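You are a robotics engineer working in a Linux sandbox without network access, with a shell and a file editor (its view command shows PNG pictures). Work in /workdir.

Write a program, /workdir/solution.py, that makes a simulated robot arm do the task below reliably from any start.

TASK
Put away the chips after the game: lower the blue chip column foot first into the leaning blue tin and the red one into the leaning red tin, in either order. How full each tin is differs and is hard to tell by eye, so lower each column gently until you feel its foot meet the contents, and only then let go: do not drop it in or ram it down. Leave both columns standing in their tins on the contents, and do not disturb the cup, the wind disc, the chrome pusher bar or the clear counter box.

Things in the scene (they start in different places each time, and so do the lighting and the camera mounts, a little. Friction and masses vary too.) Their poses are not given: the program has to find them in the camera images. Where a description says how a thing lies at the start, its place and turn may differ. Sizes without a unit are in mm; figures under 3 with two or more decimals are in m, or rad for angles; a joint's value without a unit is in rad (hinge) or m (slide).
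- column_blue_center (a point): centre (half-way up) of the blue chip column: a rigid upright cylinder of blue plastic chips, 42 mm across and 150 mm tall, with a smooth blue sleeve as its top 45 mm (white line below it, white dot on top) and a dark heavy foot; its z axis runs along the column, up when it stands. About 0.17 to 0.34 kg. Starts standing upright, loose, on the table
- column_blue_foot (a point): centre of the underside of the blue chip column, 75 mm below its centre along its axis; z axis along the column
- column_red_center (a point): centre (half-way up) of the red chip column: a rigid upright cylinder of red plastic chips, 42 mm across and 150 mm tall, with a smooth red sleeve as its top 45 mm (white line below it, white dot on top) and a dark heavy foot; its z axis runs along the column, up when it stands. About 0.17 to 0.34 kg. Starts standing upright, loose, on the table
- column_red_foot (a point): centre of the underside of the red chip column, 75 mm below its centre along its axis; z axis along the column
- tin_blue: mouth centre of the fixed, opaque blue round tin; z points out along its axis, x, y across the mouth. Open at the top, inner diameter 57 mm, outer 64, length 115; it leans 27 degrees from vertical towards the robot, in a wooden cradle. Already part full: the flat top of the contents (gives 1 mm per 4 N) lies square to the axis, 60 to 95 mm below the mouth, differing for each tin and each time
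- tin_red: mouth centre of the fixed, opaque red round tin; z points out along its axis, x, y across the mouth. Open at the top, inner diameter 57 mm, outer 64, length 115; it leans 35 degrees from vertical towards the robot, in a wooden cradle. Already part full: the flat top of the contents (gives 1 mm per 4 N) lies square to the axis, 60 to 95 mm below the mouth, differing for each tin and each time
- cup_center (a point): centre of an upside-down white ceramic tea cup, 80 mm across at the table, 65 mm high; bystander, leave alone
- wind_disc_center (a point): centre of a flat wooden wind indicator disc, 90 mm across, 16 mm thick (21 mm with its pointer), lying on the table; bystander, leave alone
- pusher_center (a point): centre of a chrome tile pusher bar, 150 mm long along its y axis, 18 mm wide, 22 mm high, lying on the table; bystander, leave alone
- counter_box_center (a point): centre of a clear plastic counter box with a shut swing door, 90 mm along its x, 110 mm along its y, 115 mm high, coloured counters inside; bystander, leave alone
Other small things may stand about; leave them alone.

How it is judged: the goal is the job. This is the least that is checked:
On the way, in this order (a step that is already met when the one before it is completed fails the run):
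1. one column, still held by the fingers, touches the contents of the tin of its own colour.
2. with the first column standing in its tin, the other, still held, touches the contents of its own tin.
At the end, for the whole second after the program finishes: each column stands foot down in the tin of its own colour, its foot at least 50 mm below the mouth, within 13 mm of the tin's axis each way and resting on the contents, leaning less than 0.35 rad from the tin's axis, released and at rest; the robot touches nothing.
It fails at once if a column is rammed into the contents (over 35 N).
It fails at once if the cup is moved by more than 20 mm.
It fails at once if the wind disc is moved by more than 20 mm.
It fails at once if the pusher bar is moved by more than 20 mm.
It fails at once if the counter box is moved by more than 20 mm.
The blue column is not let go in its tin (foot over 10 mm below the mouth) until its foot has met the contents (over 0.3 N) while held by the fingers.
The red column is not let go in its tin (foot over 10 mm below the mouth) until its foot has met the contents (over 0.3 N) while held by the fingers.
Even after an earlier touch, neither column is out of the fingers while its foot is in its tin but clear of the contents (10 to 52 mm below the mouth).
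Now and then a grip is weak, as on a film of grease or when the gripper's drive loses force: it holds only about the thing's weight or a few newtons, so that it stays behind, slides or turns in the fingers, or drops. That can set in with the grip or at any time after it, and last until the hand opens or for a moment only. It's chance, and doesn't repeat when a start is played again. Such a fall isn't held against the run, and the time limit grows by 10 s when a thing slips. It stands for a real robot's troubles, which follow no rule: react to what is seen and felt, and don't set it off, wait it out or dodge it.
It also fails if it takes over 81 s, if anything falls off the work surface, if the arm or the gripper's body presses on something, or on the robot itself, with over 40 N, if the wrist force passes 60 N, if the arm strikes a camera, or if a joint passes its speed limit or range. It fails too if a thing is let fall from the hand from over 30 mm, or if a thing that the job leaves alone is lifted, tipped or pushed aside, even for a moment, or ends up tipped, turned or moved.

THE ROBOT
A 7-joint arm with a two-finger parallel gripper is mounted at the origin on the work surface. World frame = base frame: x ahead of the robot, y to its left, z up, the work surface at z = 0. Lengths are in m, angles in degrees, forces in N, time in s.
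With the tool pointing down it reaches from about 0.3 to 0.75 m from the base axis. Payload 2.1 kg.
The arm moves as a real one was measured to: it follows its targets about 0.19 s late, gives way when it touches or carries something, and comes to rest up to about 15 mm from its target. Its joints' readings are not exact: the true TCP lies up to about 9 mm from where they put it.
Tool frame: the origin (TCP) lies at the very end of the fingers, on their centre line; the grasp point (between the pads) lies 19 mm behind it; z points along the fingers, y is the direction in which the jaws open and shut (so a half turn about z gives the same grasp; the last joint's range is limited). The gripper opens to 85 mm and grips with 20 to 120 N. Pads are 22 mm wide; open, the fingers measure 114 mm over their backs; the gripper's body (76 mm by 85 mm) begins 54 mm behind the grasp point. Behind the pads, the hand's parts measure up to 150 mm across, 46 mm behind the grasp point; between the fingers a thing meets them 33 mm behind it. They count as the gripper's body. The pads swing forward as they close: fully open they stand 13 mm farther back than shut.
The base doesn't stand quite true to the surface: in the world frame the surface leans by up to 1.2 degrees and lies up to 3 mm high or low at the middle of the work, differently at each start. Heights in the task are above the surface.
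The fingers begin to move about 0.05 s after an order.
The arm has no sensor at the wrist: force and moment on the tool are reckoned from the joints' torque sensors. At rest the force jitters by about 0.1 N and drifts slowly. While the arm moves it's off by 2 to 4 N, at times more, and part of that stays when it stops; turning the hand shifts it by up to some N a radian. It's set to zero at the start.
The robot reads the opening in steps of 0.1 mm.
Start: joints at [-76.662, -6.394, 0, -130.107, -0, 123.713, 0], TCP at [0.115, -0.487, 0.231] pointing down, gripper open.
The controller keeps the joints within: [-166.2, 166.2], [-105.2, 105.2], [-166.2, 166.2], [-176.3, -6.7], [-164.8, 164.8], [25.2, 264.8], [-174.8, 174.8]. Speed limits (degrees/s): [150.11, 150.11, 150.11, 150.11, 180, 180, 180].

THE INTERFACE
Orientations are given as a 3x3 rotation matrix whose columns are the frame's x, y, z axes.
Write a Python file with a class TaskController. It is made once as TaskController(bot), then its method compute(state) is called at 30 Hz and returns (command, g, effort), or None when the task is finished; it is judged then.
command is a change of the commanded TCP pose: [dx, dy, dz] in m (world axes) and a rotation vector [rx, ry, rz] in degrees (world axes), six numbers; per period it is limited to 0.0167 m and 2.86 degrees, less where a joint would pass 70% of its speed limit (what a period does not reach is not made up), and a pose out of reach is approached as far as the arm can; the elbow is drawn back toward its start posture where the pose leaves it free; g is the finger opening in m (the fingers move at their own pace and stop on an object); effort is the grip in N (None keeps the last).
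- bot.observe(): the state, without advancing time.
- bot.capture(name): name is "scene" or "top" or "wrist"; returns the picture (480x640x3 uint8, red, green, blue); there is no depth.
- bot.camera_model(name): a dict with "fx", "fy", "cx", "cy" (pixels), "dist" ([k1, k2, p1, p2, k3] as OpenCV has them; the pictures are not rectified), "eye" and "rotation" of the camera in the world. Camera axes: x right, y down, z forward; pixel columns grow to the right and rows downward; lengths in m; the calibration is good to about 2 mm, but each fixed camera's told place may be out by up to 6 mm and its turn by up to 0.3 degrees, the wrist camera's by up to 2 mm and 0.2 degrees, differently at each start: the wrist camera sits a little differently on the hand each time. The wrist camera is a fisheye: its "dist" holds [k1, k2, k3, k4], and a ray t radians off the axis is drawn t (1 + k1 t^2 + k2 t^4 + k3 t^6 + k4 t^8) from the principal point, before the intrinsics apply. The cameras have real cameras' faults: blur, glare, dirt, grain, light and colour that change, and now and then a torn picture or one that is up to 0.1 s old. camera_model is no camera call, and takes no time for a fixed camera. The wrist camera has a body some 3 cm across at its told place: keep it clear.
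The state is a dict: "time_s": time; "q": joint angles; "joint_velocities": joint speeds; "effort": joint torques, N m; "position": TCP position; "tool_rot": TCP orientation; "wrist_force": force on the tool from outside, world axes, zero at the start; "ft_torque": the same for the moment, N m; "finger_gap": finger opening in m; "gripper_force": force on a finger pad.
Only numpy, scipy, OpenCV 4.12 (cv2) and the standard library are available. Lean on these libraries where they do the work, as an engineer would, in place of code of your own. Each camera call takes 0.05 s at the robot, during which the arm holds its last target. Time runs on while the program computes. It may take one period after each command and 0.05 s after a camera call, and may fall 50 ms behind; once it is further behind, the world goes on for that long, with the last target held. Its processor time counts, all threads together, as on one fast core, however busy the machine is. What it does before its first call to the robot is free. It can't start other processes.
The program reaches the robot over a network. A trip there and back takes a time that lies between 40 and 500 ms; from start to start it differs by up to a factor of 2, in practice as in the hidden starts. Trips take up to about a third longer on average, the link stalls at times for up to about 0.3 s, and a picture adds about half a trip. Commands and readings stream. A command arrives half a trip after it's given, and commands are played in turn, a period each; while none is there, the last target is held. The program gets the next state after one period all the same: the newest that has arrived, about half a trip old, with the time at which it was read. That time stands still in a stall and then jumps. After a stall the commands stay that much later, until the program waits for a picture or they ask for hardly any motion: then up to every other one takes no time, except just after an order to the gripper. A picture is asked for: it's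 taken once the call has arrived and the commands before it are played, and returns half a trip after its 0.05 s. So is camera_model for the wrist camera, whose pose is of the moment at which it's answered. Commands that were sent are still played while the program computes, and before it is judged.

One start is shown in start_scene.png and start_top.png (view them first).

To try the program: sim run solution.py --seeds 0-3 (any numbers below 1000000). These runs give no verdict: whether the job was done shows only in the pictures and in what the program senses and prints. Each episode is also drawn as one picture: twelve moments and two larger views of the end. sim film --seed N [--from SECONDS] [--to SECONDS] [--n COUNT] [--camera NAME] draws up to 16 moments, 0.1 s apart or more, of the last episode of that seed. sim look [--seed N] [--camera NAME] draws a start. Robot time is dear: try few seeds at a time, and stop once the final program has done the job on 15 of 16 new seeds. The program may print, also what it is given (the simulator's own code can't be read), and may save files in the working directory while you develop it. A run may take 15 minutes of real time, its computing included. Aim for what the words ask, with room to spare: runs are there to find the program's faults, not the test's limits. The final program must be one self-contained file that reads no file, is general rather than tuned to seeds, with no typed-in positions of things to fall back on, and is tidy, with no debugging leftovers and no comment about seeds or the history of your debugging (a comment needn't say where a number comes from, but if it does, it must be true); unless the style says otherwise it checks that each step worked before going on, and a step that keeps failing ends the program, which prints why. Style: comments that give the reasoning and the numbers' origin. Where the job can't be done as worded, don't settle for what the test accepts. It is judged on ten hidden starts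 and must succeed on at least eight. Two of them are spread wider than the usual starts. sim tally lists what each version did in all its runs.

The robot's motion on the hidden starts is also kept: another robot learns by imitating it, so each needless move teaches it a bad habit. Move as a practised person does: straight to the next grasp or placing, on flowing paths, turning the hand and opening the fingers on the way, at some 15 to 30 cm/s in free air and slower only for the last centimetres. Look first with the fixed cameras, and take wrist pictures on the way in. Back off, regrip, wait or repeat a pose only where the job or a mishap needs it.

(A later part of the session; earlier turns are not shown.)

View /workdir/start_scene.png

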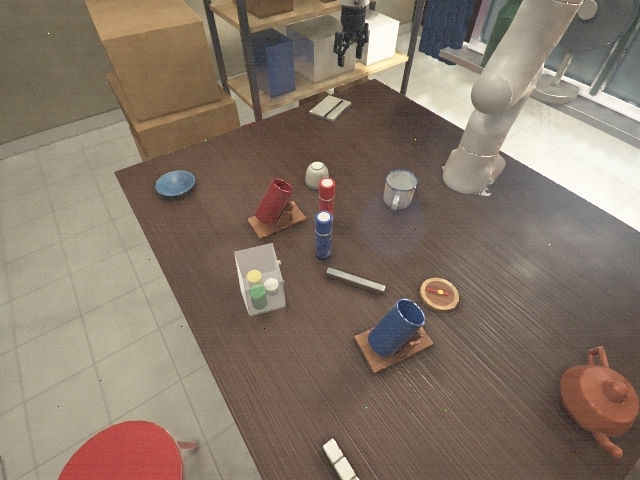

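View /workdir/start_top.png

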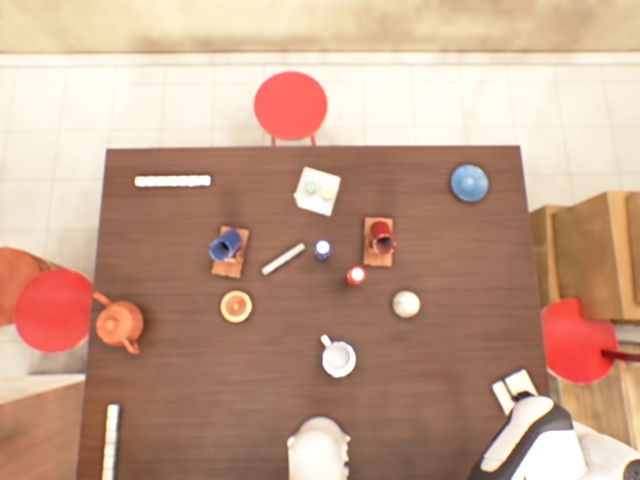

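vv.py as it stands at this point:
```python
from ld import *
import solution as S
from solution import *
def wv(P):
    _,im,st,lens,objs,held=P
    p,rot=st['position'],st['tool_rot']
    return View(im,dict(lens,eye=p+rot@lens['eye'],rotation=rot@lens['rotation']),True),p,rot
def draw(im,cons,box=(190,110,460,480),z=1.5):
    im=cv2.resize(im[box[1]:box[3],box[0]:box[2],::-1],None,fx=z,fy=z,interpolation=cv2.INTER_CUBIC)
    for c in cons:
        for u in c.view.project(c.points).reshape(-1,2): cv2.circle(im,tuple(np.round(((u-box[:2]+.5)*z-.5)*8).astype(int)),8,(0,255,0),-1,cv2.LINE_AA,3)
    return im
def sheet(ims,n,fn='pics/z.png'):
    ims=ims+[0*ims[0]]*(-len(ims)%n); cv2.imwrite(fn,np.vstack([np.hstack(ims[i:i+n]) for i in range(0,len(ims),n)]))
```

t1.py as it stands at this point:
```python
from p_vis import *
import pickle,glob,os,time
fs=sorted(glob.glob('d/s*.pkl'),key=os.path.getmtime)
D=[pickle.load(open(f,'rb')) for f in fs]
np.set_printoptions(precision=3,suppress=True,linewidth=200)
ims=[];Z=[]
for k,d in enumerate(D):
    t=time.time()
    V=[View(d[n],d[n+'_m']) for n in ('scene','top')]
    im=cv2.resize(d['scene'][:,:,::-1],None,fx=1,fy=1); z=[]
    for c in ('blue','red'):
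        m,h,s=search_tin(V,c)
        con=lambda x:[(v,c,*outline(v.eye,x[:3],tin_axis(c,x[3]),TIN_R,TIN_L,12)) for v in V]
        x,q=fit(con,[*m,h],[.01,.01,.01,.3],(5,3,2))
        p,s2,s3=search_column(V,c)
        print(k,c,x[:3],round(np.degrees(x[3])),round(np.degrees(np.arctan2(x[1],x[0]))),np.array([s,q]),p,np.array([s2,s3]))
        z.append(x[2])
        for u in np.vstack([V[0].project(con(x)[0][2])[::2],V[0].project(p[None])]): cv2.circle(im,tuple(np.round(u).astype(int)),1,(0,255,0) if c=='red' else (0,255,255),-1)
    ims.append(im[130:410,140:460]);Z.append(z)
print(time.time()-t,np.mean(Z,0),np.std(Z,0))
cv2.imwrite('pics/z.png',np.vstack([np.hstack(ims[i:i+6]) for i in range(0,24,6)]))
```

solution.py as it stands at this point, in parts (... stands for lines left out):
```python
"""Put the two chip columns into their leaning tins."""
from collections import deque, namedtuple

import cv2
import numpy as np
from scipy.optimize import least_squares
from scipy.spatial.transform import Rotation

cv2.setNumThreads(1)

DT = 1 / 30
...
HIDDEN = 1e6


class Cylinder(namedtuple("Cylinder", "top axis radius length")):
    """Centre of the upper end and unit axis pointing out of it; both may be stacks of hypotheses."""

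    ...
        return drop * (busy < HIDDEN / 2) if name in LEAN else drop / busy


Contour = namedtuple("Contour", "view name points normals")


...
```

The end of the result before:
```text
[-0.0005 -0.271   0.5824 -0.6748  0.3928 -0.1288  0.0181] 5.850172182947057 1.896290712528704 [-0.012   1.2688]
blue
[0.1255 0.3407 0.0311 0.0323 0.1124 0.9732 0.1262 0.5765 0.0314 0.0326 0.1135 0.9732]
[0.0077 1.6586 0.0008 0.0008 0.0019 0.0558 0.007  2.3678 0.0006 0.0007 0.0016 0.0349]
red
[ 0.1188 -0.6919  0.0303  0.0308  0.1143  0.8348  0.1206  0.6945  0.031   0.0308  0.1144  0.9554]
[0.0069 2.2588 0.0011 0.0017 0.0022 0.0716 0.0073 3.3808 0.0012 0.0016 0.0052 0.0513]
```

```bash
cd /workdir; cp solution.py v0.py; cat > solution.py <<'E'
"""Put the two chip columns into their leaning tins.

The fixed cameras place everything to about a centimetre. A column has only 7.5 mm of play in its
tin, so one wrist picture on the way in to each column, and one on the way in to each tin, do the
rest: they are relative to the hand, where the errors of the joint readings cancel. Each column is
then lowered along the tin's axis until the force rises and the hand stalls, and only then let go.

Lengths are in m and angles in rad. Sizes not explained otherwise are from the task description.
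"""
from collections import deque, namedtuple

import cv2
import numpy as np
from scipy.optimize import least_squares
from scipy.spatial.transform import Rotation

cv2.setNumThreads(1)    # all threads' time is charged, so more of them gain nothing

DT = 1 / 30
UP = np.array([0.0, 0.0, 1.0])
ZERO = np.zeros(3)

COL_R, COL_L = 0.021, 0.150
DOT_R, LINE = 0.0155, (0.043, 0.049)    # white dot, and the white line's edges below the top: from wrist pictures
TIN_R, TIN_BORE, TIN_L = 0.032, 0.0285, 0.115
LEAN = {"blue": np.radians(27), "red": np.radians(35)}
MOUTH_Z = {"blue": 0.129, "red": 0.124}    # set by the cradles: between what fixed and wrist cameras measure
CARRY_Z = 0.125    # a foot this high is above the tallest bystander, the 115 mm box

# With the hand in line with a leaning column the arm is singular near the tins (joint 2 near 0,
# joint 6 near 185 degrees). So the hand leans 15 degrees outward at the grasp, and that much less
# than the tin at the end.
PITCH = np.radians(15)
OPEN, EFFORT = 0.078, 90
TRIES = 7


# ------------------------------------------------------------------------------------ geometry

def unit(v):
    return v / (np.linalg.norm(v, axis=-1, keepdims=True) + 1e-12)


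def dot(a, b):
    return (a * b).sum(-1, keepdims=True)


def across(v, axis):
    return v - dot(v, axis) * axis


def turn(rotvec):
    return Rotation.from_rotvec(rotvec).as_matrix()


def turn_between(rot0, rot1):
    return Rotation.from_matrix(rot1 @ rot0.T).as_rotvec()


def frame(z, y):
    y = unit(across(y, z))
    return np.column_stack([np.cross(y, z), y, z])


def ease(u):
    u = np.clip(u, 0, 1)
    return u * u * (3 - 2 * u)


def lattice(*ranges):
    return np.stack(np.meshgrid(*ranges), -1).reshape(-1, len(ranges))


def steps(reach, step):
    return np.arange(-reach, reach + step / 2, step)


class Cylinder(namedtuple("Cylinder", "top axis radius length")):
    """Centre of the upper end and the unit axis out of it. Both may be stacks of hypotheses."""

    @property
    def foot(self):
        return self.top - self.length * self.axis

    def moved(self, shift):
        return self._replace(top=self.top + shift)

    def to_world(self, p, rot):
        return self._replace(top=p + rot @ self.top, axis=rot @ self.axis)

    def to_tool(self, p, rot):
        return self._replace(top=(self.top - p) @ rot, axis=self.axis @ rot)

    def depth(self, points):
        return (self.top - points) @ self.axis

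    def off_axis(self, points):
        return np.linalg.norm(across(points - self.top, self.axis), axis=-1)

    def distance(self, points):
        side, depth = self.off_axis(points) - self.radius, self.depth(points)
        end = np.maximum(-depth, depth - self.length)
        return np.hypot(np.maximum(side, 0), np.maximum(end, 0)) + np.minimum(np.maximum(side, end), 0)


def column_at(top, axis=UP):
    return Cylinder(top, np.broadcast_to(axis, np.shape(top)), COL_R, COL_L)


def tin_at(colour, mouth, heading):
    s, c = np.sin(LEAN[colour]), np.cos(LEAN[colour])
    axis = np.stack([-s * np.cos(heading), -s * np.sin(heading), c + 0 * heading], -1)
    return Cylinder(mouth, axis, TIN_R, TIN_L)


def heading_of(tin):
    return np.arctan2(-tin.axis[1], -tin.axis[0])


def on_axis(tin, depth):
    """A column on the tin's axis, its foot this far below the mouth."""
    return column_at(tin.top + (COL_L - depth) * tin.axis, tin.axis)


def stowed(tin, depth):
    """A column let go in the tin: it tips about its foot until it lies on the low side of the rim."""
    axis = unit(tin.axis + (TIN_BORE - COL_R) / depth * unit(across(-UP, tin.axis)))
    return column_at(tin.top - depth * tin.axis + COL_L * axis, axis)


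def is_in(tin, column, depth=0.0):
    return tin.off_axis(column.foot) < 0.02 and tin.depth(column.foot) > depth


def is_lying(column):
    return column.axis[2] < 0.5


# -------------------------------------------------------------------------------------- vision
# Everything is found the same way: a cylinder's contours are drawn into the picture for many poses,
# the pose with the most edge support wins, and least squares then pulls it on to the edges.

HIDDEN = 1e6    # a "busy" value that mutes every edge


class View:
    """A picture with its camera, as maps whose edges can be compared whatever the light."""

    def __init__(self, image, model, fisheye=False):
        self.model, self.fisheye = model, fisheye
        self.eye, self.rot = np.array(model["eye"]), np.array(model["rotation"])
        self.size = image.shape[1::-1]
        r, g, b = cv2.split(cv2.GaussianBlur(image.astype(np.float32), (0, 0), 1.0))
        # Tints are taken against the local median, which is the table: that removes colour casts.
        small = cv2.resize(image, None, fx=0.125, fy=0.125, interpolation=cv2.INTER_AREA)
        r0, g0, b0 = cv2.split(cv2.medianBlur(small, 51 if fisheye else 13).astype(np.float32))
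        level, level0 = (r + g + b) / 3 + 30, (r0 + g0 + b0) / 3 + 30
        rg = (r - g) / level - cv2.resize((r0 - g0) / level0, self.size)
        bg = (b - g) / level - cv2.resize((b0 - g0) / level0, self.size)
        self.maps = {
            "red": np.minimum(rg, rg + 1.5 * bg) / 0.12,    # the second term rejects orange wood
            "blue": np.minimum(bg - rg, 2 * bg) / 0.18,
            "red rim": r, "blue rim": b,                    # a rim is a bright ridge in its own channel
            "white": np.minimum(np.minimum(r, g), b),
            "any": cv2.merge([0.6 * level, r - g, b - g]),
        }
        # Edges count relative to those around them, so that faint ones under glare still do.
        slope = sum(cv2.Sobel(self.maps["any"], -1, i, 1 - i, scale=0.25) ** 2 for i in (0, 1))
        slope = np.sqrt(cv2.transform(slope, np.ones((1, 3))))
        self.maps["busy"] = 1.5 * cv2.blur(cv2.blur(slope, (15, 15)), (15, 15)) + 0.5

    def hide(self, body):
        """Ignore the part of the picture that this cylinder covers."""
        hull = cv2.convexHull(self.project(outline(self.eye, body, 12)[0]).round().astype(np.int32))
        cv2.fillConvexPoly(self.maps["busy"], hull, HIDDEN)
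        cv2.polylines(self.maps["busy"], [hull], True, HIDDEN, 5)

    def project(self, points):
        m, k = self.model, self.model["dist"]
        x, y, z = np.moveaxis((points - self.eye) @ self.rot, -1, 0)
        if self.fisheye:
            r = np.hypot(x, y) + 1e-12
            t = np.arctan2(r, z)
            s = t * np.polyval([*k[::-1], 1], t * t) / r
        else:    # the tangential terms are worth less than 0.2 pixel and are left out
            s = np.polyval([k[4], k[1], k[0], 1], np.minimum((x * x + y * y) / (z * z), 1.5)) / z
        return np.stack([m["fx"] * x * s + m["cx"], m["fy"] * y * s + m["cy"]], -1)

    def trace(self, points, normals):
        pixels = self.project(points)
        return pixels, unit(self.project(points + 1e-4 * normals) - pixels)

    def sample(self, name, pixels):
        rows = pixels.reshape(len(pixels), -1, 2).astype(np.float32)
        values = cv2.remap(self.maps[name], rows, None, cv2.INTER_LINEAR, borderMode=cv2.BORDER_REPLICATE)
        return values.reshape(pixels.shape[:-1] + (-1,))[..., slice(None) if name == "any" else 0]

    def fall(self, name, pixels, step):
        """How much a map falls from pixels - step to pixels + step; about 1 at a clear edge."""
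        drop = self.sample(name, pixels - step) - self.sample(name, pixels + step)
        busy = self.sample("busy", pixels)
        if name in LEAN:
            return drop * (busy < HIDDEN / 2)
        return drop / (busy[..., None] if name == "any" else busy)


# Points in space, across which the named map should fall in the direction of the normals.
Contour = namedtuple("Contour", "view name points normals")


def outline(eye, body, n):
    """A cylinder's silhouette: n points on each end's arc and on each side, with outward normals."""
    top, axis = body.top[..., None, :], body.axis[..., None, :]
    along, side = dot(eye - top, axis), across(eye - top, axis)
    u = unit(side)
    v = np.cross(axis, u)
    graze = np.arccos(np.minimum(body.radius / (dot(side, u) + 1e-9), 1))
    s = ((np.arange(n) + 0.5) / n)[:, None]
    points, normals = [], []
    for depth, out, seen in ((0.0, axis, along > 0), (body.length, -axis, along < -body.length)):
        angle = np.where(seen, graze + s * 2 * (np.pi - graze), graze * (2 * s - 1))
        radial = np.cos(angle) * u + np.sin(angle) * v
        points.append(top - depth * axis + body.radius * radial)
        ray = points[-1] - eye
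        normals.append(unit(np.abs(dot(ray, axis)) * radial + np.abs(dot(ray, radial)) * out))
    for sign in (-1, 1):
        radial = np.cos(graze) * u + sign * np.sin(graze) * v + 0 * s
        points.append(top - s * body.length * axis + body.radius * radial)
        normals.append(radial)
    return np.concatenate(points, -2), np.concatenate(normals, -2)


def arc(eye, body, depth, radius, span, n):
    """A circle about the body's axis, span degrees either way from the side that faces the eye."""
    top, axis = body.top[..., None, :], body.axis[..., None, :]
    u = unit(across(eye - top, axis))
    angle = np.radians(span) * ((2 * np.arange(n) + 1) / n - 1)[:, None]
    radial = np.cos(angle) * u + np.sin(angle) * np.cross(axis, u)
    return top - depth * axis + radius * radial, radial


def support(contours, step):
    """Edge support from -1 to 1 for each hypothesis, sampled step pixels to either side."""
    scores = []
    for view, name, points, normals in contours:
        pixels, n = view.trace(points, normals)
        fall = view.fall(name, pixels, step * n)
        if name == "any":    # a true outline changes colour the same way all round; wood grain cancels
            scores.append(np.linalg.norm((fall / np.sqrt(1 + dot(fall, fall))).mean(-2), axis=-1))
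        else:
            scores.append(np.tanh(fall).mean(-1))
    return np.mean(scores, 0)


def find_edges(view, name, points, normals, reach):
    """The best edge within reach pixels of each contour point: its place, normal and weight."""
    pixels, n = view.trace(points, normals)
    offsets = steps(reach, 0.5)
    fall = view.fall(name, pixels[:, None] + offsets[:, None] * n[:, None], n[:, None])
    if name == "any":
        fall = np.linalg.norm(fall, axis=-1)
    best = (fall * (1 - 0.5 * (offsets / reach) ** 2)).argmax(1)
    peak = fall[np.arange(len(best)), best]
    share = np.maximum(fall - 0.6 * peak[:, None], 0) * (np.abs(offsets - offsets[best, None]) <= 2) + 1e-12
    offset = (share * offsets).sum(1) / share.sum(1)
    weight = np.clip(peak / np.clip(np.percentile(peak, 80), 0.2, 1.2), 0, 1) ** 2
    weight *= ((pixels > 4) & (pixels < np.subtract(view.size, 5))).all(1)
    return pixels + offset[:, None] * n, n, weight


def fit(model, start, spread, reaches):
    """Fit model(parameters) -> contours to the edges, with start +- spread as the prior.

    Returns the parameters and the share of contour points that end up on an edge."""
    x, eye = np.zeros(len(start)), np.eye(len(start))

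    def loss(z):    # Cauchy for the edges, which have outliers; plain squares for the prior
        rho = np.array([np.log1p(z), 1 / (1 + z), -1 / (1 + z) ** 2])
        rho[:, -len(x):] = z[-len(x):], np.ones(len(x)), np.zeros(len(x))
        return rho

    for reach in reaches:
        x0 = x
        stacks = model(start + (x0 + 1e-3 * np.vstack([0 * x0, eye])) * spread)
        found = [find_edges(c.view, c.name, c.points[0], c.normals[0], reach) for c in stacks]
        weight = np.concatenate([w for _, _, w in found])
        misses = np.hstack([((c.view.project(c.points) - e) * n).sum(-1) for c, (e, n, _) in zip(stacks, found)])
        miss, slope = misses[0], (misses[1:] - misses[0]).T / 1e-3
        x = least_squares(lambda x: np.r_[weight * (miss + slope @ (x - x0)), x], x0,
                          jac=lambda x: np.vstack([weight[:, None] * slope, eye]),
                          loss=loss, f_scale=max(0.25 * reach, 0.8), max_nfev=8).x
    return start + x * spread, np.mean((np.abs(miss + slope @ (x - x0)) < 1.2) & (weight > 0.25))


def strongest(candidates, score, count):
    return candidates[np.argsort(-score)[:count]]


def work_area(step, z):
    """Everywhere in front of the robot that the hand can get to."""
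    points = lattice(np.arange(0.2, 0.82, step), np.arange(-0.55, 0.55, step), [z])
    return points[np.abs(np.hypot(points[:, 0], points[:, 1]) - 0.55) < 0.27]


def tinted(views, colour, points):
    return sum(np.tanh(v.sample(colour, v.project(points))) for v in views)


def locate_tin(views, colour):
    """Find a tin in the two fixed views; returns it and its support."""
    mouths = work_area(0.007, MOUTH_Z[colour])
    middles = mouths - TIN_L / 2 * tin_at(colour, mouths, 0.0).axis
    mouths = strongest(mouths, tinted(views, colour, middles), 500)
    poses = np.vstack([np.c_[mouths, np.full(len(mouths), h)] for h in np.radians([-36, -12, 12, 36])])
    tins = tin_at(colour, poses[:, :3], poses[:, 3])
    score = support([Contour(v, colour, *outline(v.eye, tins, 5)) for v in views], 3)

    def model(x):    # x[4:] lets the two cameras disagree, so that their mount errors don't turn the tin
        return [Contour(v, colour, *outline(v.eye, tin_at(colour, x[:, :3] + sign * x[:, 4:], x[:, 3]), 14))
                for v, sign in zip(views, (1, -1))]

    spread = np.array([0.01, 0.01, 0.001, 0.3, 0.002, 0.002, 0.002])
    x, _ = fit(model, np.r_[poses[score.argmax()], ZERO], spread, (5, 3, 2, 2))
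    return tin_at(colour, x[:3], x[3]), score.max()


def dot_contour(view, column, n):
    return Contour(view, "white", *arc(view.eye, column, 0, DOT_R, 180, n))


def line_contours(view, column, n):
    arcs = [arc(view.eye, column, depth, COL_R, 55, n)[0] for depth in LINE]
    return [Contour(view, "white", a, sign * column.axis[..., None, :] + 0 * a) for a, sign in zip(arcs, (1, -1))]


def locate_standing(views, colour, tins):
    """Find an upright column in the fixed views by its white dot and its colour."""
    tops = work_area(0.004, COL_L)
    tops = tops[np.min([tin.distance(tops - 0.04 * UP) for tin in tins], 0) > 0.015]
    around = 0.03 * lattice([-1, 1], [-1, 1], [0])
    spot = sum(np.log(v.sample("white", v.project(tops)) + 30)
               - np.log(v.sample("white", v.project(tops[:, None] + around)) + 30).mean(1) for v in views)
    columns = column_at(strongest(tops, spot, 1500))
    white = np.min([support([dot_contour(v, columns, 8)], 3) for v in views], 0)
    score = (white + 2 * support([Contour(v, colour, *outline(v.eye, columns, 5)) for v in views], 2)) / 3
    near = np.linalg.norm(columns.top - columns.top[score.argmax()], axis=1) < 0.015
    return column_at(np.average(columns.top, 0, near * np.exp(25 * score))), score.max()


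def locate_lying(views, colour):
    """Find a fallen column in the fixed views; the white line tells which end is its top."""
    middles = work_area(0.006, COL_R)
    middles = strongest(middles, tinted(views, colour, middles), 400)
    angles = np.radians(np.arange(0, 180, 10))
    axes = np.tile(np.c_[np.cos(angles), np.sin(angles), 0 * angles], (len(middles), 1))
    columns = column_at(np.repeat(middles, len(angles), 0) + COL_L / 2 * axes, axes)
    score = support([Contour(v, colour, *outline(v.eye, columns, 4)) for v in views], 2.5)
    best = column_at(columns.top[score.argmax()], axes[score.argmax()])
    slides = steps(0.016, 0.002)[:, None] * best.axis
    columns = column_at(np.vstack([best.top + slides, best.foot + slides]),
                        np.repeat([best.axis, -best.axis], len(slides), 0))
    i = support([c for v in views for c in line_contours(v, columns, 7)], 1.5).argmax()
    return column_at(columns.top[i], columns.axis[i]), score.max()


def column_contours(view, column, n):
    return [Contour(view, "any", *outline(view.eye, column, n)), dot_contour(view, column, 2 * n),
            *line_contours(view, column, n // 2 + 1)]


def match_column(view, colour, columns, step, tilt):
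    """Refine the best of these hypotheses in a wrist view; returns the column and its support."""
    def score(columns, step):
        rest, spot, *line = column_contours(view, columns, 5)
        return (support([rest], step) + support([rest._replace(name=colour)], step + 2) / 2
                + support([spot], step) / 2 + support(line, step) / 2) / 2.5

    i = score(columns, step).argmax()
    sideways = np.linalg.svd(columns.axis[i][None])[2][1:]

    def posed(x):
        return column_at(x[..., :3], unit(columns.axis[i] + x[..., 3:] @ sideways))

    x, _ = fit(lambda x: column_contours(view, posed(x), 16), np.r_[columns.top[i], 0, 0],
               np.array([0.002, 0.002, 0.002, tilt, tilt]), (2 * step, 3, 2, 2))
    return posed(x), score(posed(x[None]), 2)[0]


def sight_column(view, colour, column, tin):
    """Find a loose column near where it is expected: on the table, or at any depth in its tin."""
    if is_in(tin, column):
        shifts = lattice(steps(0.012, 0.002), steps(0.012, 0.002), steps(0.018, 0.006))
        return match_column(view, colour, column_at(column.top + shifts @ frame(column.axis, UP).T, column.axis), 2, 0.05)
    if is_lying(column):
        middles = (column.top + column.foot) / 2 + lattice(steps(0.027, 0.003), steps(0.027, 0.003), [0])
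        axes = turn(np.radians([-7, 0, 7, 173, 180, 187])[:, None] * UP) @ column.axis
        axes = np.repeat(axes, len(middles), 0)
        return match_column(view, colour, column_at(np.tile(middles, (6, 1)) + COL_L / 2 * axes, axes), 3, 0.08)
    shifts = lattice(steps(0.028, 0.002), steps(0.028, 0.002), [0])
    seen, score = match_column(view, colour, column_at(column.top + shifts), 2, 0.01)
    return column_at(seen.top), score


def sight_held(view, colour, p, rot, held):
    """Find the column in the fingers, where it may have slid, or turned about the jaws' axis."""
    tops = p + lattice(steps(0.022, 0.002), steps(0.002, 0.002), np.arange(-0.054, 0, 0.002)) @ rot.T
    tops = strongest(tops, support([dot_contour(view, column_at(tops, rot @ held.axis), 14)], 4), 20)
    axes = turn(np.radians(np.arange(-50, 26, 2))[:, None] * rot[:, 1]) @ rot @ held.axis
    columns = column_at(np.repeat(tops, len(axes), 0), np.tile(axes, (len(tops), 1)))
    return match_column(view, colour, columns, 3, 0.02)


def rim_contours(view, colour, tin, n):
    outer, radial = arc(view.eye, tin, 0, TIN_R, 180, n)
    inner = outer - (TIN_R - TIN_BORE) * radial
    return [Contour(view, colour + " rim", outer, radial), Contour(view, colour + " rim", inner, -radial)]


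def sight_tin(view, colour, tin, reach):
    """Find a tin's rim in a wrist view; returns the tin and the share of the rim that was seen."""
    def score(mouths, step):
        outer, inner = rim_contours(view, colour, tin._replace(top=mouths), 24)
        ridge = np.minimum(support([outer], step), support([inner], step))
        return ridge + support([outer._replace(name=colour)], 2 * step) / 2

    mouths = tin.top + lattice(steps(reach, 0.002), steps(reach, 0.002), [0]) @ frame(tin.axis, UP).T
    mouths = strongest(mouths, score(mouths, 2), 12)
    # Distance shows only in the rim's size, so it is searched along the line of sight.
    sight = frame(unit(tin.top - view.eye), UP)
    nudges = lattice(steps(0.001, 0.001), steps(0.001, 0.001), steps(0.012, 0.006)) @ sight.T
    mouths = (mouths[:, None] + nudges).reshape(-1, 3)
    x, share = fit(lambda x: rim_contours(view, colour, tin._replace(top=x), 60),
                   mouths[score(mouths, 1.5).argmax()], np.full(3, 0.004), (3, 2, 2))
    return tin._replace(top=x), share


# ----------------------------------------------------------------------------------------- arm

# Link sizes (a, d, alpha in degrees) of a Franka arm; they reproduce the robot's own TCP readings.
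LINKS = ((0, 0.333, 0), (0, 0, -90), (0, 0.316, 90), (0.0825, 0, 90), (-0.0825, 0.384, -90), (0, 0, 90), (0.088, 0, 90))
TOOL = 0.2804
LIMITS = np.radians([[-166.2, -105.2, -166.2, -176.3, -164.8, 25.2, -174.8], [166.2, 105.2, 166.2, -6.7, 164.8, 264.8, 174.8]])
# The arm behaves as springs (joint and Cartesian) with dry friction in the joints. The joint springs
# are assumed; the rest was fitted to logged slow moves and explains a 10 mm lag to within 1.6 mm.
JOINT_SPRINGS = np.diag([40.0, 30, 50, 25, 35, 25, 10])
TOOL_SPRINGS = np.diag([116.0] * 3 + [7.4] * 3)
FRICTION = np.array([0.48, 0.68, 0.36, 0.62, 0.86, 0.78, 0.28])
WEIGHT = 2.6    # N, of a column


def kinematics(q):
    """TCP position, orientation and Jacobian."""
    t, axes, origins = np.eye(4), [], []
    for (a, d, alpha), c, s in zip(LINKS, np.cos(q), np.sin(q)):
        ca, sa = (0, np.sign(alpha)) if alpha else (1, 0)
        t = t @ np.array([[c, -s, 0, a], [s * ca, c * ca, -sa, -d * sa], [s * sa, c * sa, ca, d * ca], [0, 0, 0, 1]])
        axes.append(t[:3, 2])
        origins.append(t[:3, 3])
    p = t[:3, 3] + TOOL * t[:3, 2]
    return p, t[:3, :3], np.hstack([np.cross(axes, p - np.array(origins)), axes]).T


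def joint_step(jac, twist):
    return jac.T @ np.linalg.solve(jac @ jac.T + 1e-4 * np.eye(6), twist)


def ease_of_reach(q, poses):
    """Follow the poses from q; 1 or more if they keep clear of singular postures and joint limits."""
    worst = np.inf
    for goal, goal_rot in poses:
        for _ in range(3):
            p, rot, jac = kinematics(q)
            twist = np.r_[goal - p, turn_between(rot, goal_rot)]
            pull = -0.05 * q[2] * np.eye(7)[2]    # the controller draws the elbow back
            q = q + pull + joint_step(jac, twist - jac @ pull)
        # Weighted like this, joints ran away below 0.02 and were calm above 0.04.
        freedom = np.linalg.svd(jac * np.repeat([1, 0.3], 3)[:, None], compute_uv=False)[-1]
        room = np.minimum(q - LIMITS[0], LIMITS[1] - q).min()
        worst = min(worst, freedom / 0.04, room / 0.1, 0.01 / (np.linalg.norm(twist) + 1e-9))
    return worst


class Drive:
    """Turns wanted poses into commands that lead the arm by what friction and load hold it back."""

    def __init__(self, p, rot):
        self.target = p, rot         # what the robot has been told
        self.aim = p, rot            # the last wanted pose with its trim
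        self.trim = np.zeros(6)      # feedback on what the model misses
        self.slide = np.zeros(7)     # -1 to 1: which way each joint was last dragged
        self.lead = np.zeros(6)

    def command(self, state, p, rot, load):
        jac = kinematics(np.radians(state["q"]))[2]
        aim = p + self.trim[:3], turn(self.trim[3:]) @ rot
        dq = joint_step(jac, np.r_[aim[0] - self.aim[0], turn_between(self.aim[1], aim[1])])
        elbow = np.linalg.svd(jac)[2][-1]
        dq += elbow * (elbow @ np.radians(state["joint_velocities"])) * DT
        self.aim, self.slide = aim, np.clip(self.slide + dq / 0.002, -1, 1)
        # A tenth of the friction is left in, since too much lead would make the hand twitch.
        torque = 0.9 * FRICTION * self.slide + load * jac[2]
        lead = jac @ np.linalg.solve(JOINT_SPRINGS + jac.T @ TOOL_SPRINGS @ jac, torque)
        self.lead += 0.3 * (lead - self.lead)
        move = aim[0] + self.lead[:3] - self.target[0]
        spin = turn_between(self.target[1], turn(self.lead[3:]) @ aim[1])
        scale = 1 / max(1, np.linalg.norm(move) / 0.016, np.linalg.norm(spin) / 0.048)    # limits per period
        self.target = self.target[0] + scale * move, turn(scale * spin) @ self.target[1]
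        return np.r_[scale * move, np.degrees(scale * spin)]


# ------------------------------------------------------------------------------------ planning

def grip_of(pitch, reach=0.0):
    """A column in the tool frame, its foot pitched toward +x and the pads' centre 16 mm below its top.

    The pads then lie on the sleeve, the top is over 10 mm clear of the hand, and the fingertips stay
    15 mm out of the deepest tin. reach shifts the column toward the fingertips."""
    axis = -np.array([np.sin(pitch), 0, np.cos(pitch)])
    return column_at(np.array([0, 0, reach - 0.019]) + 0.016 * axis, axis)


GRIP = grip_of(PITCH)


def is_askew(held):
    """Has the column turned or slid too far in the fingers to be put in as it is?"""
    return held.axis @ GRIP.axis < np.cos(np.radians(9)) or GRIP.depth(held.top) > 0.015


def jaws(yaw):
    """The direction the jaws move in when the hand faces this way."""
    return np.array([np.sin(yaw), -np.cos(yaw), 0.0])


def hand_pose(column, held, jaw_axis):
    """The TCP pose that brings the held column on to the given one."""
    rot = frame(column.axis, jaw_axis) @ frame(held.axis, np.array([0.0, 1, 0])).T
    return column.top - rot @ held.top, rot


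def hand_spheres(gap, held=None):
    """Fingers, body, wrist, camera and load as spheres (x, y, z, radius) in the tool frame."""
    finger = [(0, gap / 2 + 0.006, -0.014, 0.014), (0, gap / 2 + 0.008, -0.036, 0.016), (0, 0.052, -0.065, 0.024)]
    spheres = finger + [(x, -y, z, r) for x, y, z, r in finger]
    spheres += [(0, 0, -0.105, 0.048), (0, 0, -0.16, 0.048), (0, 0, -0.22, 0.055), (-0.081, -0.009, -0.144, 0.025)]
    if held:
        spheres += [(*c, COL_R + 0.002) for c in np.linspace(held.top, held.foot + COL_R / 2 * held.axis, 6)]
    return np.array(spheres)


def clearance(spheres, p, rot, obstacles):
    centres = p[..., None, :] + spheres[:, :3] @ np.swapaxes(rot, -1, -2)
    return min((o.distance(centres) - spheres[:, 3]).min() for o in obstacles)


Option = namedtuple("Option", "cost held jaw_axis poses")


def option(cost, columns, held, jaw_axis, obstacles):
    """One way to hold the column through these poses; less than 20 mm of room adds to its cost."""
    poses = [hand_pose(column, held, jaw_axis) for column in columns]
    room = min(clearance(hand_spheres(OPEN), *pose, obstacles) for pose in poses)
    return Option(cost + (max(0.02 - room, 0) / 0.005) ** 2, held, jaw_axis, poses)


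def table_options(column, held, heading, span, obstacles):
    """Ways to take or set down an upright column, best facing the way the hand goes next."""
    return [option(abs(a), [column.moved(0.06 * UP), column], held, jaws(heading + a), obstacles)
            for a in np.radians(steps(span, 15))]


def lying_options(column, obstacles):
    """Ways to take a fallen column by its sleeve. The hand leans 25 to 40 degrees over its top, so
    that it can stand the column up without getting level, and its tips stay off the table."""
    side = unit(np.cross(column.axis, UP))
    return [option(0.5 * (pitch > 0) + 0.3 * (abs(pitch) > 50), [column.moved(0.07 * UP), column],
                   grip_of(np.radians(pitch), 0.007), -np.sign(pitch) * side, obstacles) for pitch in (-65, -50, 50, 65)]


def tin_options(tin, held, depths, obstacles):
    """Ways to hold a column in the tin. Level jaws are best: once let go, it tips out from between them."""
    return [option(2 * abs(a), [on_axis(tin, d) for d in depths], held,
                   turn(a * tin.axis) @ jaws(heading_of(tin)), obstacles) for a in np.radians(steps(45, 15))]


def swing(start, end, tip, leave, arrive, bulge):
    """A path for the tool point tip: straight out by leave, one curve over which the hand turns,
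    and straight in from arrive. Returns 90 TCP poses, of which [15:-15] are the curve."""
    (p0, rot0), (p1, rot1) = start, end
    a, d = p0 + rot0 @ tip, p1 + rot1 @ tip
    b, c = a + leave, d + arrive
    k = min(0.3 * np.linalg.norm(c - b), 0.05)
    b1, c1 = b + k * unit(leave) + bulge * UP, c + k * unit(arrive) + bulge * UP
    u = np.linspace(0, 1, 60)[:, None]
    curve = (1 - u) ** 3 * b + 3 * u * (1 - u) ** 2 * b1 + 3 * u * u * (1 - u) * c1 + u ** 3 * c
    tips = np.vstack([np.linspace(a, b, 15, endpoint=False), curve, np.linspace(c, d, 16)[1:]])
    rots = turn(np.r_[np.zeros(15), ease(u[:, 0]), np.ones(15)][:, None] * turn_between(rot0, rot1)) @ rot0
    return tips - rots @ tip, rots


def timed(ps, rots, speed=0.27, accel=0.7, creep=0.02):
    """One pose per period along a path. A radian counts as 0.22 m, which caps turns at 70 degrees/s."""
    path = np.hstack([ps, 0.22 * Rotation.from_matrix(rots @ rots[0].T).as_rotvec()])
    path = path[np.r_[True, np.linalg.norm(np.diff(path, axis=0), axis=1) > 1e-7]]
    if len(path) < 3:
        return []
    ds = np.linalg.norm(np.diff(path, axis=0), axis=1)
    s = np.r_[0, np.cumsum(ds)]
    bend = np.linalg.norm(np.diff(unit(np.diff(path, axis=0)), axis=0), axis=1) / ((ds[1:] + ds[:-1]) / 2)
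    limit = np.r_[creep, np.minimum(speed, np.sqrt(1.5 * accel / (bend + 1e-6))), creep]
    limit = np.minimum(limit, creep + 5 * (s[-1] - s))    # ease out, so that the picture there is sharp
    v = np.sqrt((limit ** 2 + 2 * accel * np.abs(s[:, None] - s)).min(1))
    t = np.r_[0, np.cumsum(2 * ds / (v[1:] + v[:-1]))]
    ticks = np.linspace(0, t[-1], int(np.ceil(t[-1] / DT)) + 1)[1:]
    path = np.column_stack([np.interp(ticks, t, c) for c in path.T])
    return zip(path[:, :3], turn(path[:, 3:] / 0.22) @ rots[0])


# ------------------------------------------------------------------------------------- the job

class Mishap(Exception):
    """A step didn't work, but can be tried again."""


class GiveUp(Exception):
    """The job can't go on."""


class Touch:
    """Tells when a slow move has met something. The force reading alone wanders by several N, and
    a stalled link also halts the arm, so a light touch needs both a rise in force and a halt."""

    def __init__(self, down, force):
        self.down, self.force, self.log = down, force, deque(maxlen=40)

    def felt(self, state):
        if self.log and state["time_s"] <= self.log[-1][0]:
            return False
        self.log.append((state["time_s"], state["position"] @ self.down, -(state["wrist_force"] @ self.down)))
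        if len(self.log) < 10:
            return False
        t, way, push = np.array(self.log).T
        rise = push[-2:].min() - np.median(push[:-7])
        return rise > 2.5 * self.force or rise > self.force and (way[-1] - way[-5]) / (t[-1] - t[-5]) < 0.012


class TaskController:
    """The job is a generator that yields one wanted TCP pose per period."""

    def __init__(self, bot):
        self.bot, self.state = bot, bot.observe()
        self.p, self.rot = self.start = self.pose()
        self.drive = Drive(*self.start)
        self.gap = OPEN
        self.fresh = True     # is the state newer than the last one?
        self.held = None      # the column in the fingers, in the tool frame
        self.firm_at = 0.0    # when the pads last pressed properly
        self.leave = ZERO     # the empty hand's way out from around a column
        self.shift = ZERO     # where the wrist camera finds things, less where the fixed ones do
        self.tins, self.columns, self.homes, self.lens = {}, {}, {}, {}
        self.script = self.job()

    def compute(self, state):
        self.fresh, self.state = state["time_s"] > self.state["time_s"], state
        if state["gripper_force"] > EFFORT / 2:
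            self.firm_at = state["time_s"]
        try:
            self.p, self.rot = next(self.script)
        except StopIteration:
            return None
        except GiveUp as reason:
            print(f"Stopping: {reason}.")
            return None
        return self.drive.command(state, self.p, self.rot, WEIGHT if self.held else 0.0), self.gap, EFFORT

    # ---- sensing

    def pose(self):
        return np.array(self.state["position"]), np.array(self.state["tool_rot"])

    def weak_for(self):
        return self.state["time_s"] - self.firm_at

    def dropped(self):
        return self.held is not None and self.state["finger_gap"] < 0.034    # a held column reads 40 mm

    def fixed_views(self):
        views = [View(self.bot.capture(name), self.bot.camera_model(name)) for name in ("scene", "top")]
        self.state = self.bot.observe()
        return views

    def wrist_view(self):
        image = self.bot.capture("wrist")
        self.state = self.bot.observe()
        p, rot = self.pose()
        return View(image, dict(self.lens, eye=p + rot @ self.lens["eye"], rotation=rot @ self.lens["rotation"]), True)

    def survey(self):
        """Find the tins and columns with the fixed cameras, before the arm is in their way."""
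        lens = self.bot.camera_model("wrist")
        p, rot = self.start
        self.lens = dict(lens, eye=(lens["eye"] - p) @ rot, rotation=rot.T @ lens["rotation"])
        for _ in range(3):
            views, scores = self.fixed_views(), []
            for colour in LEAN:
                self.tins[colour], score = locate_tin(views, colour)
                scores.append(score)
            for colour in LEAN:
                self.columns[colour], score = locate_standing(views, colour, self.tins.values())
                scores.append(score)
            print("DBG survey", np.round(scores, 2))
            if min(scores) > 0.2:
                self.homes = dict(self.columns)
                return
        raise GiveUp("the fixed cameras don't show both tins and both columns")

    def look_at_held(self, colour):
        """Measure how the column sits in the fingers; returns the view with the column masked out."""
        for _ in range(3):
            view = self.wrist_view()
            self.watch()
            column, score = sight_held(view, colour, *self.pose(), self.held)
            print("DBG held", round(self.state["time_s"], 1), column.to_tool(*self.pose()).top.round(4), column.to_tool(*self.pose()).foot.round(4), round(score, 2))
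            if score > 0.25:
                self.held = column.to_tool(*self.pose())
                view.hide(column)
                return view
        raise Mishap("can't be made out in the fingers")

    def obstacles(self, colour):
        return [*self.tins.values(), *(column for c, column in self.columns.items() if c != colour)]

    # ---- moving

    def watch(self):
        if self.dropped():
            raise Mishap("slipped out of the fingers")
        if np.linalg.norm(self.state["wrist_force"]) > 30:    # free moves read up to about 12 N
            raise Mishap("the hand ran into something")

    def wait(self, done, seconds):
        for _ in range(round(seconds / DT)):
            if done():
                return True
            yield self.p, self.rot
        return done()

    def choose(self, options):
        """The cheapest option that the arm can comfortably get to and through."""
        q, tried = np.radians(self.state["q"]), []
        for choice in sorted(options, key=lambda o: o.cost):
            ps, rots = swing((self.p, self.rot), choice.poses[0], ZERO, 0.1 * UP, 0.02 * UP, 0.0)
            tried.append((ease_of_reach(q, [*zip(ps[15:-15:10], rots[15:-15:10]), *choice.poses]), choice))
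            if tried[-1][0] >= 1:
                break
        score, choice = max(tried, key=lambda t: min(t[0], 1) - 0.05 * t[1].cost)
        print("DBG choose", len(tried), round(score, 2), round(choice.cost, 2))
        if score < 0.4:
            raise GiveUp("a column or tin is out of the arm's reach")
        return choice

    def way_out(self, colour):
        """The straight move that frees the hand and its load before they go sideways."""
        if not self.held:
            return self.leave
        column, tin = self.held.to_world(self.p, self.rot), self.tins[colour]
        if tin.distance(column.foot) < 0.02:
            return max(tin.depth(column.foot) + 0.025, 0) * tin.axis
        return max(CARRY_Z - column.foot[2], 0) * UP

    def travel(self, colour, end, arrive, obstacles, firmly=False):
        """Swing to a pose, arching only as high as it takes to pass 30 mm over the obstacles."""
        tip = self.held.foot if self.held else ZERO
        spheres = hand_spheres(2 * COL_R if self.held else OPEN, self.held)
        leave = self.way_out(colour)
        for bulge in np.arange(0, 0.16, 0.015):
            ps, rots = swing((self.p, self.rot), end, tip, leave, arrive, bulge)
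            at_ends = clearance(spheres, ps[[15, -16]], rots[[15, -16]], obstacles)
            if clearance(spheres, ps[15:-15], rots[15:-15], obstacles) > min(0.03, at_ends - 0.004):
                break
        self.leave = ZERO
        for pose in timed(ps, rots):
            yield pose
            self.watch()
            if firmly and self.weak_for() > 0.2:
                raise Mishap("the grip has gone weak")

    def steer(self, tip, goal, rot, down, merge, pace):
        """Slide the tool point tip down the line through goal, merging into it over the first part.

        pace(lead, to_go, off) gives the speed, or None to stop: lead and to_go are how far the wanted
        and the measured tip are short of the goal, and off is how far the measured one is off the line."""
        def measured():
            p_now, rot_now = self.pose()
            return p_now + rot_now @ tip - goal, rot_now

        # Commands that a joint's speed limit cut short are lost; a miss this large can only be that.
        miss = self.p + self.rot @ tip - goal - measured()[0]
        if np.linalg.norm(miss) > 0.025:
            self.drive.trim += np.r_[self.p - self.pose()[0], turn_between(self.pose()[1], self.rot)]
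            self.p, self.rot = self.pose()
        start = self.p + self.rot @ tip - goal
        first, aside, twist = -(start @ down), across(start, down), turn_between(rot, self.rot)
        lead, speed = first, 0.02
        for _ in range(round(9 / DT)):
            error, rot_now = measured()
            to_go = -(error @ down)
            wanted = pace(lead, to_go, np.linalg.norm(across(error, down)))
            if wanted is None:
                return
            if self.fresh:    # in a stall the hand is blind, so it doesn't go on
                speed = min(wanted, speed + 0.5 * DT)
                lead -= speed * DT
                # Errors are taken against the path at the measured progress, which needs no timing.
                # Past the goal the trim rests, or it would press a column on to the tin's wall.
                left = 1 - ease((first - to_go) / merge)
                gain = 2.2 * DT * (1 - left) ** 2 * (to_go > -0.01)
                spin = 0.6 * gain * turn_between(rot_now, turn(left * twist) @ rot)
                move = gain * (left * aside - across(error, down)) - np.cross(spin, rot @ tip)
                self.drive.trim += np.r_[move, spin]
            left = 1 - ease((first - lead) / merge)
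            wanted_rot = turn(left * twist) @ rot
            yield goal - lead * down + left * aside - wanted_rot @ tip, wanted_rot
            self.watch()
        raise Mishap("the hand doesn't settle on its line")

    def relax(self):
        """Bring the target back to where the arm is, so that it neither presses nor springs forward."""
        (p0, rot0), (p1, rot1) = (self.p, self.rot), self.pose()
        for u in (0.25, 0.5, 0.75, 1.0, 1.0):
            yield p0 + u * (p1 - p0), turn(u * turn_between(rot0, rot1)) @ rot0
            self.drive.slide[:] = 0

    def release(self, colour):
        column = self.held.to_world(*self.pose())
        self.held, self.gap = None, OPEN
        self.columns[colour], self.leave = column, 0.06 * column.axis
        if not (yield from self.wait(lambda: self.state["finger_gap"] > 0.056, 2.0)):
            raise GiveUp("the fingers don't open")

    # ---- the steps

    def pick(self, colour):
        """Take the column by its sleeve, from above."""
        column, tin, things = self.columns[colour], self.tins[colour], self.obstacles(colour)
        in_tin, lying = is_in(tin, column), is_lying(column)
        if in_tin:
            out = column.axis
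            options = [option(0, [column.moved(0.06 * out), column], GRIP, jaws(heading_of(tin)), things)]
        else:
            out = UP
            options = lying_options(column, things) if lying else table_options(column, GRIP, heading_of(tin), 90, things)
        _, grip, jaw_axis, _ = self.choose(options)
        expected = column.moved(self.shift if column is self.homes[colour] else ZERO)
        self.gap = OPEN
        yield from self.travel(colour, hand_pose(expected.moved(0.075 * out), grip, jaw_axis), 0.02 * out, things + [column])

        for _ in range(3):
            seen, score = sight_column(self.wrist_view(), colour, expected, tin)
            print("DBG col", colour, round(self.state["time_s"], 1), (seen.top - column.top).round(4), seen.axis.round(2), round(score, 2))
            if score > 0.2:
                break
        else:
            self.columns[colour] = None
            raise Mishap("isn't where it was expected")
        if column is self.homes[colour]:
            self.shift = seen.top - column.top
        self.columns[colour] = seen
        if not in_tin and not lying:
            self.homes[colour] = column_at(seen.top)
        if seen.axis @ column.axis < 0:
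            raise Mishap("lies the other way round")

        touch = Touch(-out, 6.0)

        def pace(lead, to_go, off):
            if touch.felt(self.state):
                if to_go > 0.012:
                    raise Mishap("a finger came down on something")
                return None
            if lead <= 0 and to_go < 0.008 and off < 0.004:
                return None
            # The tips pass the column's top 40 mm short of the goal, with 18 mm to spare either side.
            return 0.0 if lead <= 0 or lead < 0.045 and off > 0.011 else min(4 * lead + 0.025, 0.12)

        self.leave = 0.07 * out
        yield from self.steer(ZERO, *hand_pose(seen, grip, jaw_axis), -out, 0.03, pace)
        self.gap = 0.0
        yield from self.wait(lambda: self.state["gripper_force"] > EFFORT / 2 or self.state["finger_gap"] < 0.03, 1.2)
        print("DBG grip", (seen.to_tool(*self.pose()).top - grip.top).round(4), self.state["finger_gap"], round(self.state["gripper_force"]))
        if self.state["gripper_force"] < EFFORT / 2 or not 0.036 < self.state["finger_gap"] < 0.047:
            raise Mishap("the fingers got no firm hold")
        self.held = grip

    def set_down(self, colour):
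        """Stand the held column on its first spot, which is known to be free, to take it afresh."""
        home, things = self.homes[colour], self.obstacles(colour)
        facing = np.arctan2(self.rot[0, 1], -self.rot[1, 1])
        jaw_axis = self.choose(table_options(home, self.held, facing, 165, things)).jaw_axis
        foot = self.held.to_world(self.p, self.rot).foot
        if np.linalg.norm(across(foot - home.foot, UP)) > 0.02 or foot[2] > 0.06:
            over = np.linalg.norm(across(foot - home.foot, UP)) < 0.02
            arrive = max((min(foot[2], CARRY_Z) if over else CARRY_Z) - 0.045, 0) * UP
            yield from self.travel(colour, hand_pose(home.moved(0.045 * UP), self.held, jaw_axis), arrive, things)
        self.look_at_held(colour)
        touch = Touch(-UP, 4.0)

        def pace(lead, to_go, off):
            # A weak grip passes on little force, so the known height of the table also ends the move.
            if touch.felt(self.state):
                if to_go > 0.025:
                    raise Mishap("came down on something")
                return None
            return None if to_go < -0.008 else 0.06 if lead > 0.012 else 0.03

        yield from self.steer(self.held.foot, home.foot, hand_pose(home, self.held, jaw_axis)[1], -UP, 0.025, pace)
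        yield from self.relax()
        yield from self.release(colour)
        self.columns[colour] = column_at(home.top)

    def bring_to_tin(self, colour):
        """Carry the column to just outside the mouth and measure both; returns the jaws' direction."""
        tin = self.tins[colour]
        others = [o for o in self.obstacles(colour) if o is not tin]
        jaw_axis = self.choose(tin_options(tin, self.held, (-0.05, 0.03, 0.095), others)).jaw_axis
        # The foot comes in on the high side of the axis, where it hides less than half of the rim.
        outside = on_axis(tin, -0.05).moved(0.026 * unit(across(UP, tin.axis)))
        yield from self.travel(colour, hand_pose(outside, self.held, jaw_axis), 0.015 * tin.axis, others + [tin], True)
        for _ in range(3):
            view = self.look_at_held(colour)
            if is_askew(self.held):
                raise Mishap("has shifted in the fingers")
            seen, share = sight_tin(view, colour, tin, 0.03)
            print("DBG tin", colour, (seen.top - tin.top).round(4), round(share, 2), seen.to_tool(*self.pose()).top.round(3))
            if share > 0.3:
                self.tins[colour] = seen
                return jaw_axis
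        raise Mishap("its tin's rim can't be made out")

    def lower(self, colour, rot):
        """Lower the column along the tin's axis until its foot is felt to meet something."""
        tin = self.tins[colour]
        touch = Touch(-tin.axis, 5.0)

        def pace(lead, to_go, off):
            if touch.felt(self.state):
                print("DBG touch", round(self.state["time_s"], 1), round(-to_go, 4), round(-lead, 4), round(off, 4))
                return None
            if to_go > 0 and self.weak_for() > 0:
                raise Mishap("the grip gave way outside the tin")
            if to_go < -0.118:    # the deepest contents, plus all that the column can slide up in the hand
                raise Mishap("met nothing in the tin")
            if lead > 0.003:      # wait outside until within 3 mm of the axis, of the 7.5 mm there are
                return 0.0 if lead < 0.007 and off > 0.003 else np.clip(2.5 * lead, 0.04, 0.08)
            # The contents start 60 mm down. At 30 mm/s the soft arm (0.6 N/mm) presses with about 10 N.
            return 0.06 if -0.045 < lead < -0.008 else 0.04 if lead > -0.045 else 0.03

        yield from self.steer(self.held.foot, tin.top, rot, -tin.axis, 0.03, pace)
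        yield from self.relax()

    def insert(self, colour):
        """Put the held column on to the contents of its tin, and let go."""
        if is_in(self.tins[colour], self.held.to_world(*self.pose()), 0.04):
            rot = self.rot    # taken again inside the tin: it only has to be pressed home
            self.held = self.held._replace(top=self.held.top + ZERO)
        else:
            jaw_axis = yield from self.bring_to_tin(colour)
            rot = hand_pose(on_axis(self.tins[colour], 0), self.held, jaw_axis)[1]
        yield from self.lower(colour, rot)
        tin = self.tins[colour]
        if not is_in(tin, self.held.to_world(*self.pose()), 0.052):
            self.look_at_held(colour)    # if it slid in the fingers, it is deeper than it seems
            if not is_in(tin, self.held.to_world(*self.pose()), 0.052):
                raise Mishap("was stopped short of the contents")
        depth = tin.depth(self.held.to_world(*self.pose()).foot)
        yield from self.release(colour)
        self.columns[colour] = stowed(tin, depth)

    def find_again(self, colour):
        """Get out of the fixed cameras' way and look for a lost column, once it lies still."""
        yield from self.travel(colour, self.start, ZERO, self.obstacles(colour))
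        last = None
        for _ in range(8):
            views = self.fixed_views()
            standing = locate_standing(views, colour, self.tins.values())
            for view in views:
                view.hide(self.tins[colour])
            found = [standing, locate_lying(views, colour), (stowed(self.tins[colour], 0.078), 0.3)]
            column, _ = max(found, key=lambda f: f[1])
            print("DBG find", [(f[0].top.round(3), f[0].axis.round(2), round(f[1], 2)) for f in found])
            if last and np.linalg.norm(column.top + column.foot - last.top - last.foot) / 2 < 0.01:
                self.columns[colour] = column
                return
            last = column
        raise GiveUp(f"the {colour} column doesn't come to rest in sight")

    def take_stock(self, colour):
        """After a mishap: stop pressing, and work out where the column is."""
        tin, home = self.tins[colour], self.homes[colour]
        if self.dropped():
            column, self.held, self.gap = self.held.to_world(*self.pose()), None, OPEN
            self.leave = 0.03 * column.axis
            if is_in(tin, column, -0.02):
                self.columns[colour] = stowed(tin, 0.078)
            elif np.linalg.norm(across(column.foot - home.foot, UP)) < 0.02:
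                self.columns[colour], self.leave = column_at(home.top), ZERO
            else:
                self.columns[colour] = None
            return
        yield from self.relax()
        if not self.held:
            self.gap = OPEN
            yield from self.wait(lambda: self.state["finger_gap"] > 0.06, 1.0)

    def put_away(self, colour):
        for _ in range(TRIES):
            try:
                if self.held and (is_askew(self.held) or self.weak_for() > 0.2):
                    self.look_at_held(colour)
                    yield from self.set_down(colour)
                if not self.held:
                    if self.columns[colour] is None:
                        yield from self.find_again(colour)
                    yield from self.pick(colour)
                if is_askew(self.held):    # picked up lying
                    yield from self.set_down(colour)
                    yield from self.pick(colour)
                yield from self.insert(colour)
                return
            except Mishap as mishap:
                print(f"{self.state['time_s']:.1f} s, {colour} column: {mishap}.")
                yield from self.take_stock(colour)
        raise GiveUp(f"the {colour} column is not in its tin after {TRIES} tries")

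    def order(self):
        """The order with the most room for the hand and then the least travel. A stowed column
        sticks out toward the robot, and can stand over the other one."""
        def cost(colours):
            columns, here, total = dict(self.columns), self.p, 0.0
            for colour in colours:
                column, tin = columns.pop(colour), self.tins[colour]
                grasps = table_options(column, GRIP, heading_of(tin), 90, [*columns.values(), *self.tins.values()])
                placings = tin_options(tin, GRIP, (-0.05, 0.03, 0.095), list(columns.values()))
                total += min(o.cost for o in grasps) + min(o.cost for o in placings)
                total += 3 * (np.linalg.norm(column.top - here) + np.linalg.norm(tin.top - column.top))
                columns[colour], here = stowed(tin, 0.06), tin.top
            return total

        return min((("blue", "red"), ("red", "blue")), key=cost)

    def job(self):
        self.survey()
        for colour in self.order():
            yield from self.put_away(colour)
        yield from timed(np.linspace(self.p, self.p + 1.3 * self.leave, 20), np.array([self.rot] * 20))
        self.wrist_view()
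E
cat > t1.py <<'E'
from vv import *
import os,time
fs=sorted(glob.glob('d/s*.pkl'),key=os.path.getmtime)
for k,f in enumerate(fs):
    d=pickle.load(open(f,'rb'));t0=time.process_time();V=[View(d[n],d[n+'_m']) for n in ('scene','top')]
    T={c:locate_tin(V,c) for c in LEAN};C={c:locate_standing(V,c,[t[0] for t in T.values()]) for c in LEAN};t1=time.process_time()
    o=TaskController.__new__(TaskController);o.p=d['st']['position'];o.tins={c:T[c][0] for c in T};o.columns={c:C[c][0] for c in C};od=o.order()
    print(k,*[(T[c][0].top[:2].round(3),round(np.degrees(heading_of(T[c][0]))),round(float(T[c][1]),2),C[c][0].top[:2].round(3),round(float(C[c][1]),2)) for c in LEAN],od[0],round(t1-t0,2),round(time.process_time()-t1,2))
for f in sorted(glob.glob('d/e1*'))[::3]:
    log,pics,(m,s)=pickle.load(open(f,'rb'))
    lens=dict(m,eye=(m['eye']-s['position'])@s['tool_rot'],rotation=s['tool_rot'].T@m['rotation'])
    for tag,im,st in pics:
        if tag[0]=='col':
            v,p,rot=wv((0,im,st,lens,0,0));r,q=sight_column(v,tag[1],column_at(tag[2]),T['red'][0]); print(tag[:2],r.top-tag[2],round(q,2),round(sight_column(v,tag[1],column_at(tag[2]+[0,.09,0]),T['red'][0])[1],2))
for s in range(12):
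    L,P=load(s)
    for w in [p for p in P if p[0]=='wrist' and p[5]]:
        v,p,rot=wv(w); t=Cylinder(*w[5]); c='blue' if t.axis[2]>.86 else 'red';t0=time.process_time()
        col,q=sight_held(v,c,p,rot,grip_of(0)); v.hide(col); t2,q2=sight_tin(v,c,t,.03);print(s,c,col.to_tool(p,rot).foot,round(q,2),t2.top-t.top,t2.top[2].round(3),round(q2,2),round(time.process_time()-t0,2))
E
python3 t1.py | sed 's/array//g'
```

```text
Traceback (most recent call last):
  File "/workdir/t1.py", line 6, in <module>
    T={c:locate_tin(V,c) for c in LEAN};C={c:locate_standing(V,c,[t[0] for t in T.values()]) for c in LEAN};t1=time.process_time()
                                             ~~~~~~~~~~~~~~~^^^^^^^^^^^^^^^^^^^^^^^^^^^^^^^^
  File "/workdir/solution.py", line 341, in locate_standing
    spot = sum(np.log(v.sample("white", v.project(tops)) + 30)
  File "/workdir/solution.py", line 341, in <genexpr>
    spot = sum(np.log(v.sample("white", v.project(tops)) + 30)
                      ~~~~~~~~^^^^^^^^^^^^^^^^^^^^^^^^^^
  File "/workdir/solution.py", line 195, in sample
    values = cv2.remap(self.maps[name], rows, None, cv2.INTER_LINEAR, borderMode=cv2.BORDER_REPLICATE)
cv2.error: OpenCV(4.12.0) /io/opencv/modules/imgproc/src/imgwarp.cpp:1713: error: (-215:Assertion failed) dst.cols < SHRT_MAX && dst.rows < SHRT_MAX && src.cols < SHRT_MAX && src.rows < SHRT_MAX in function 'remap'
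```

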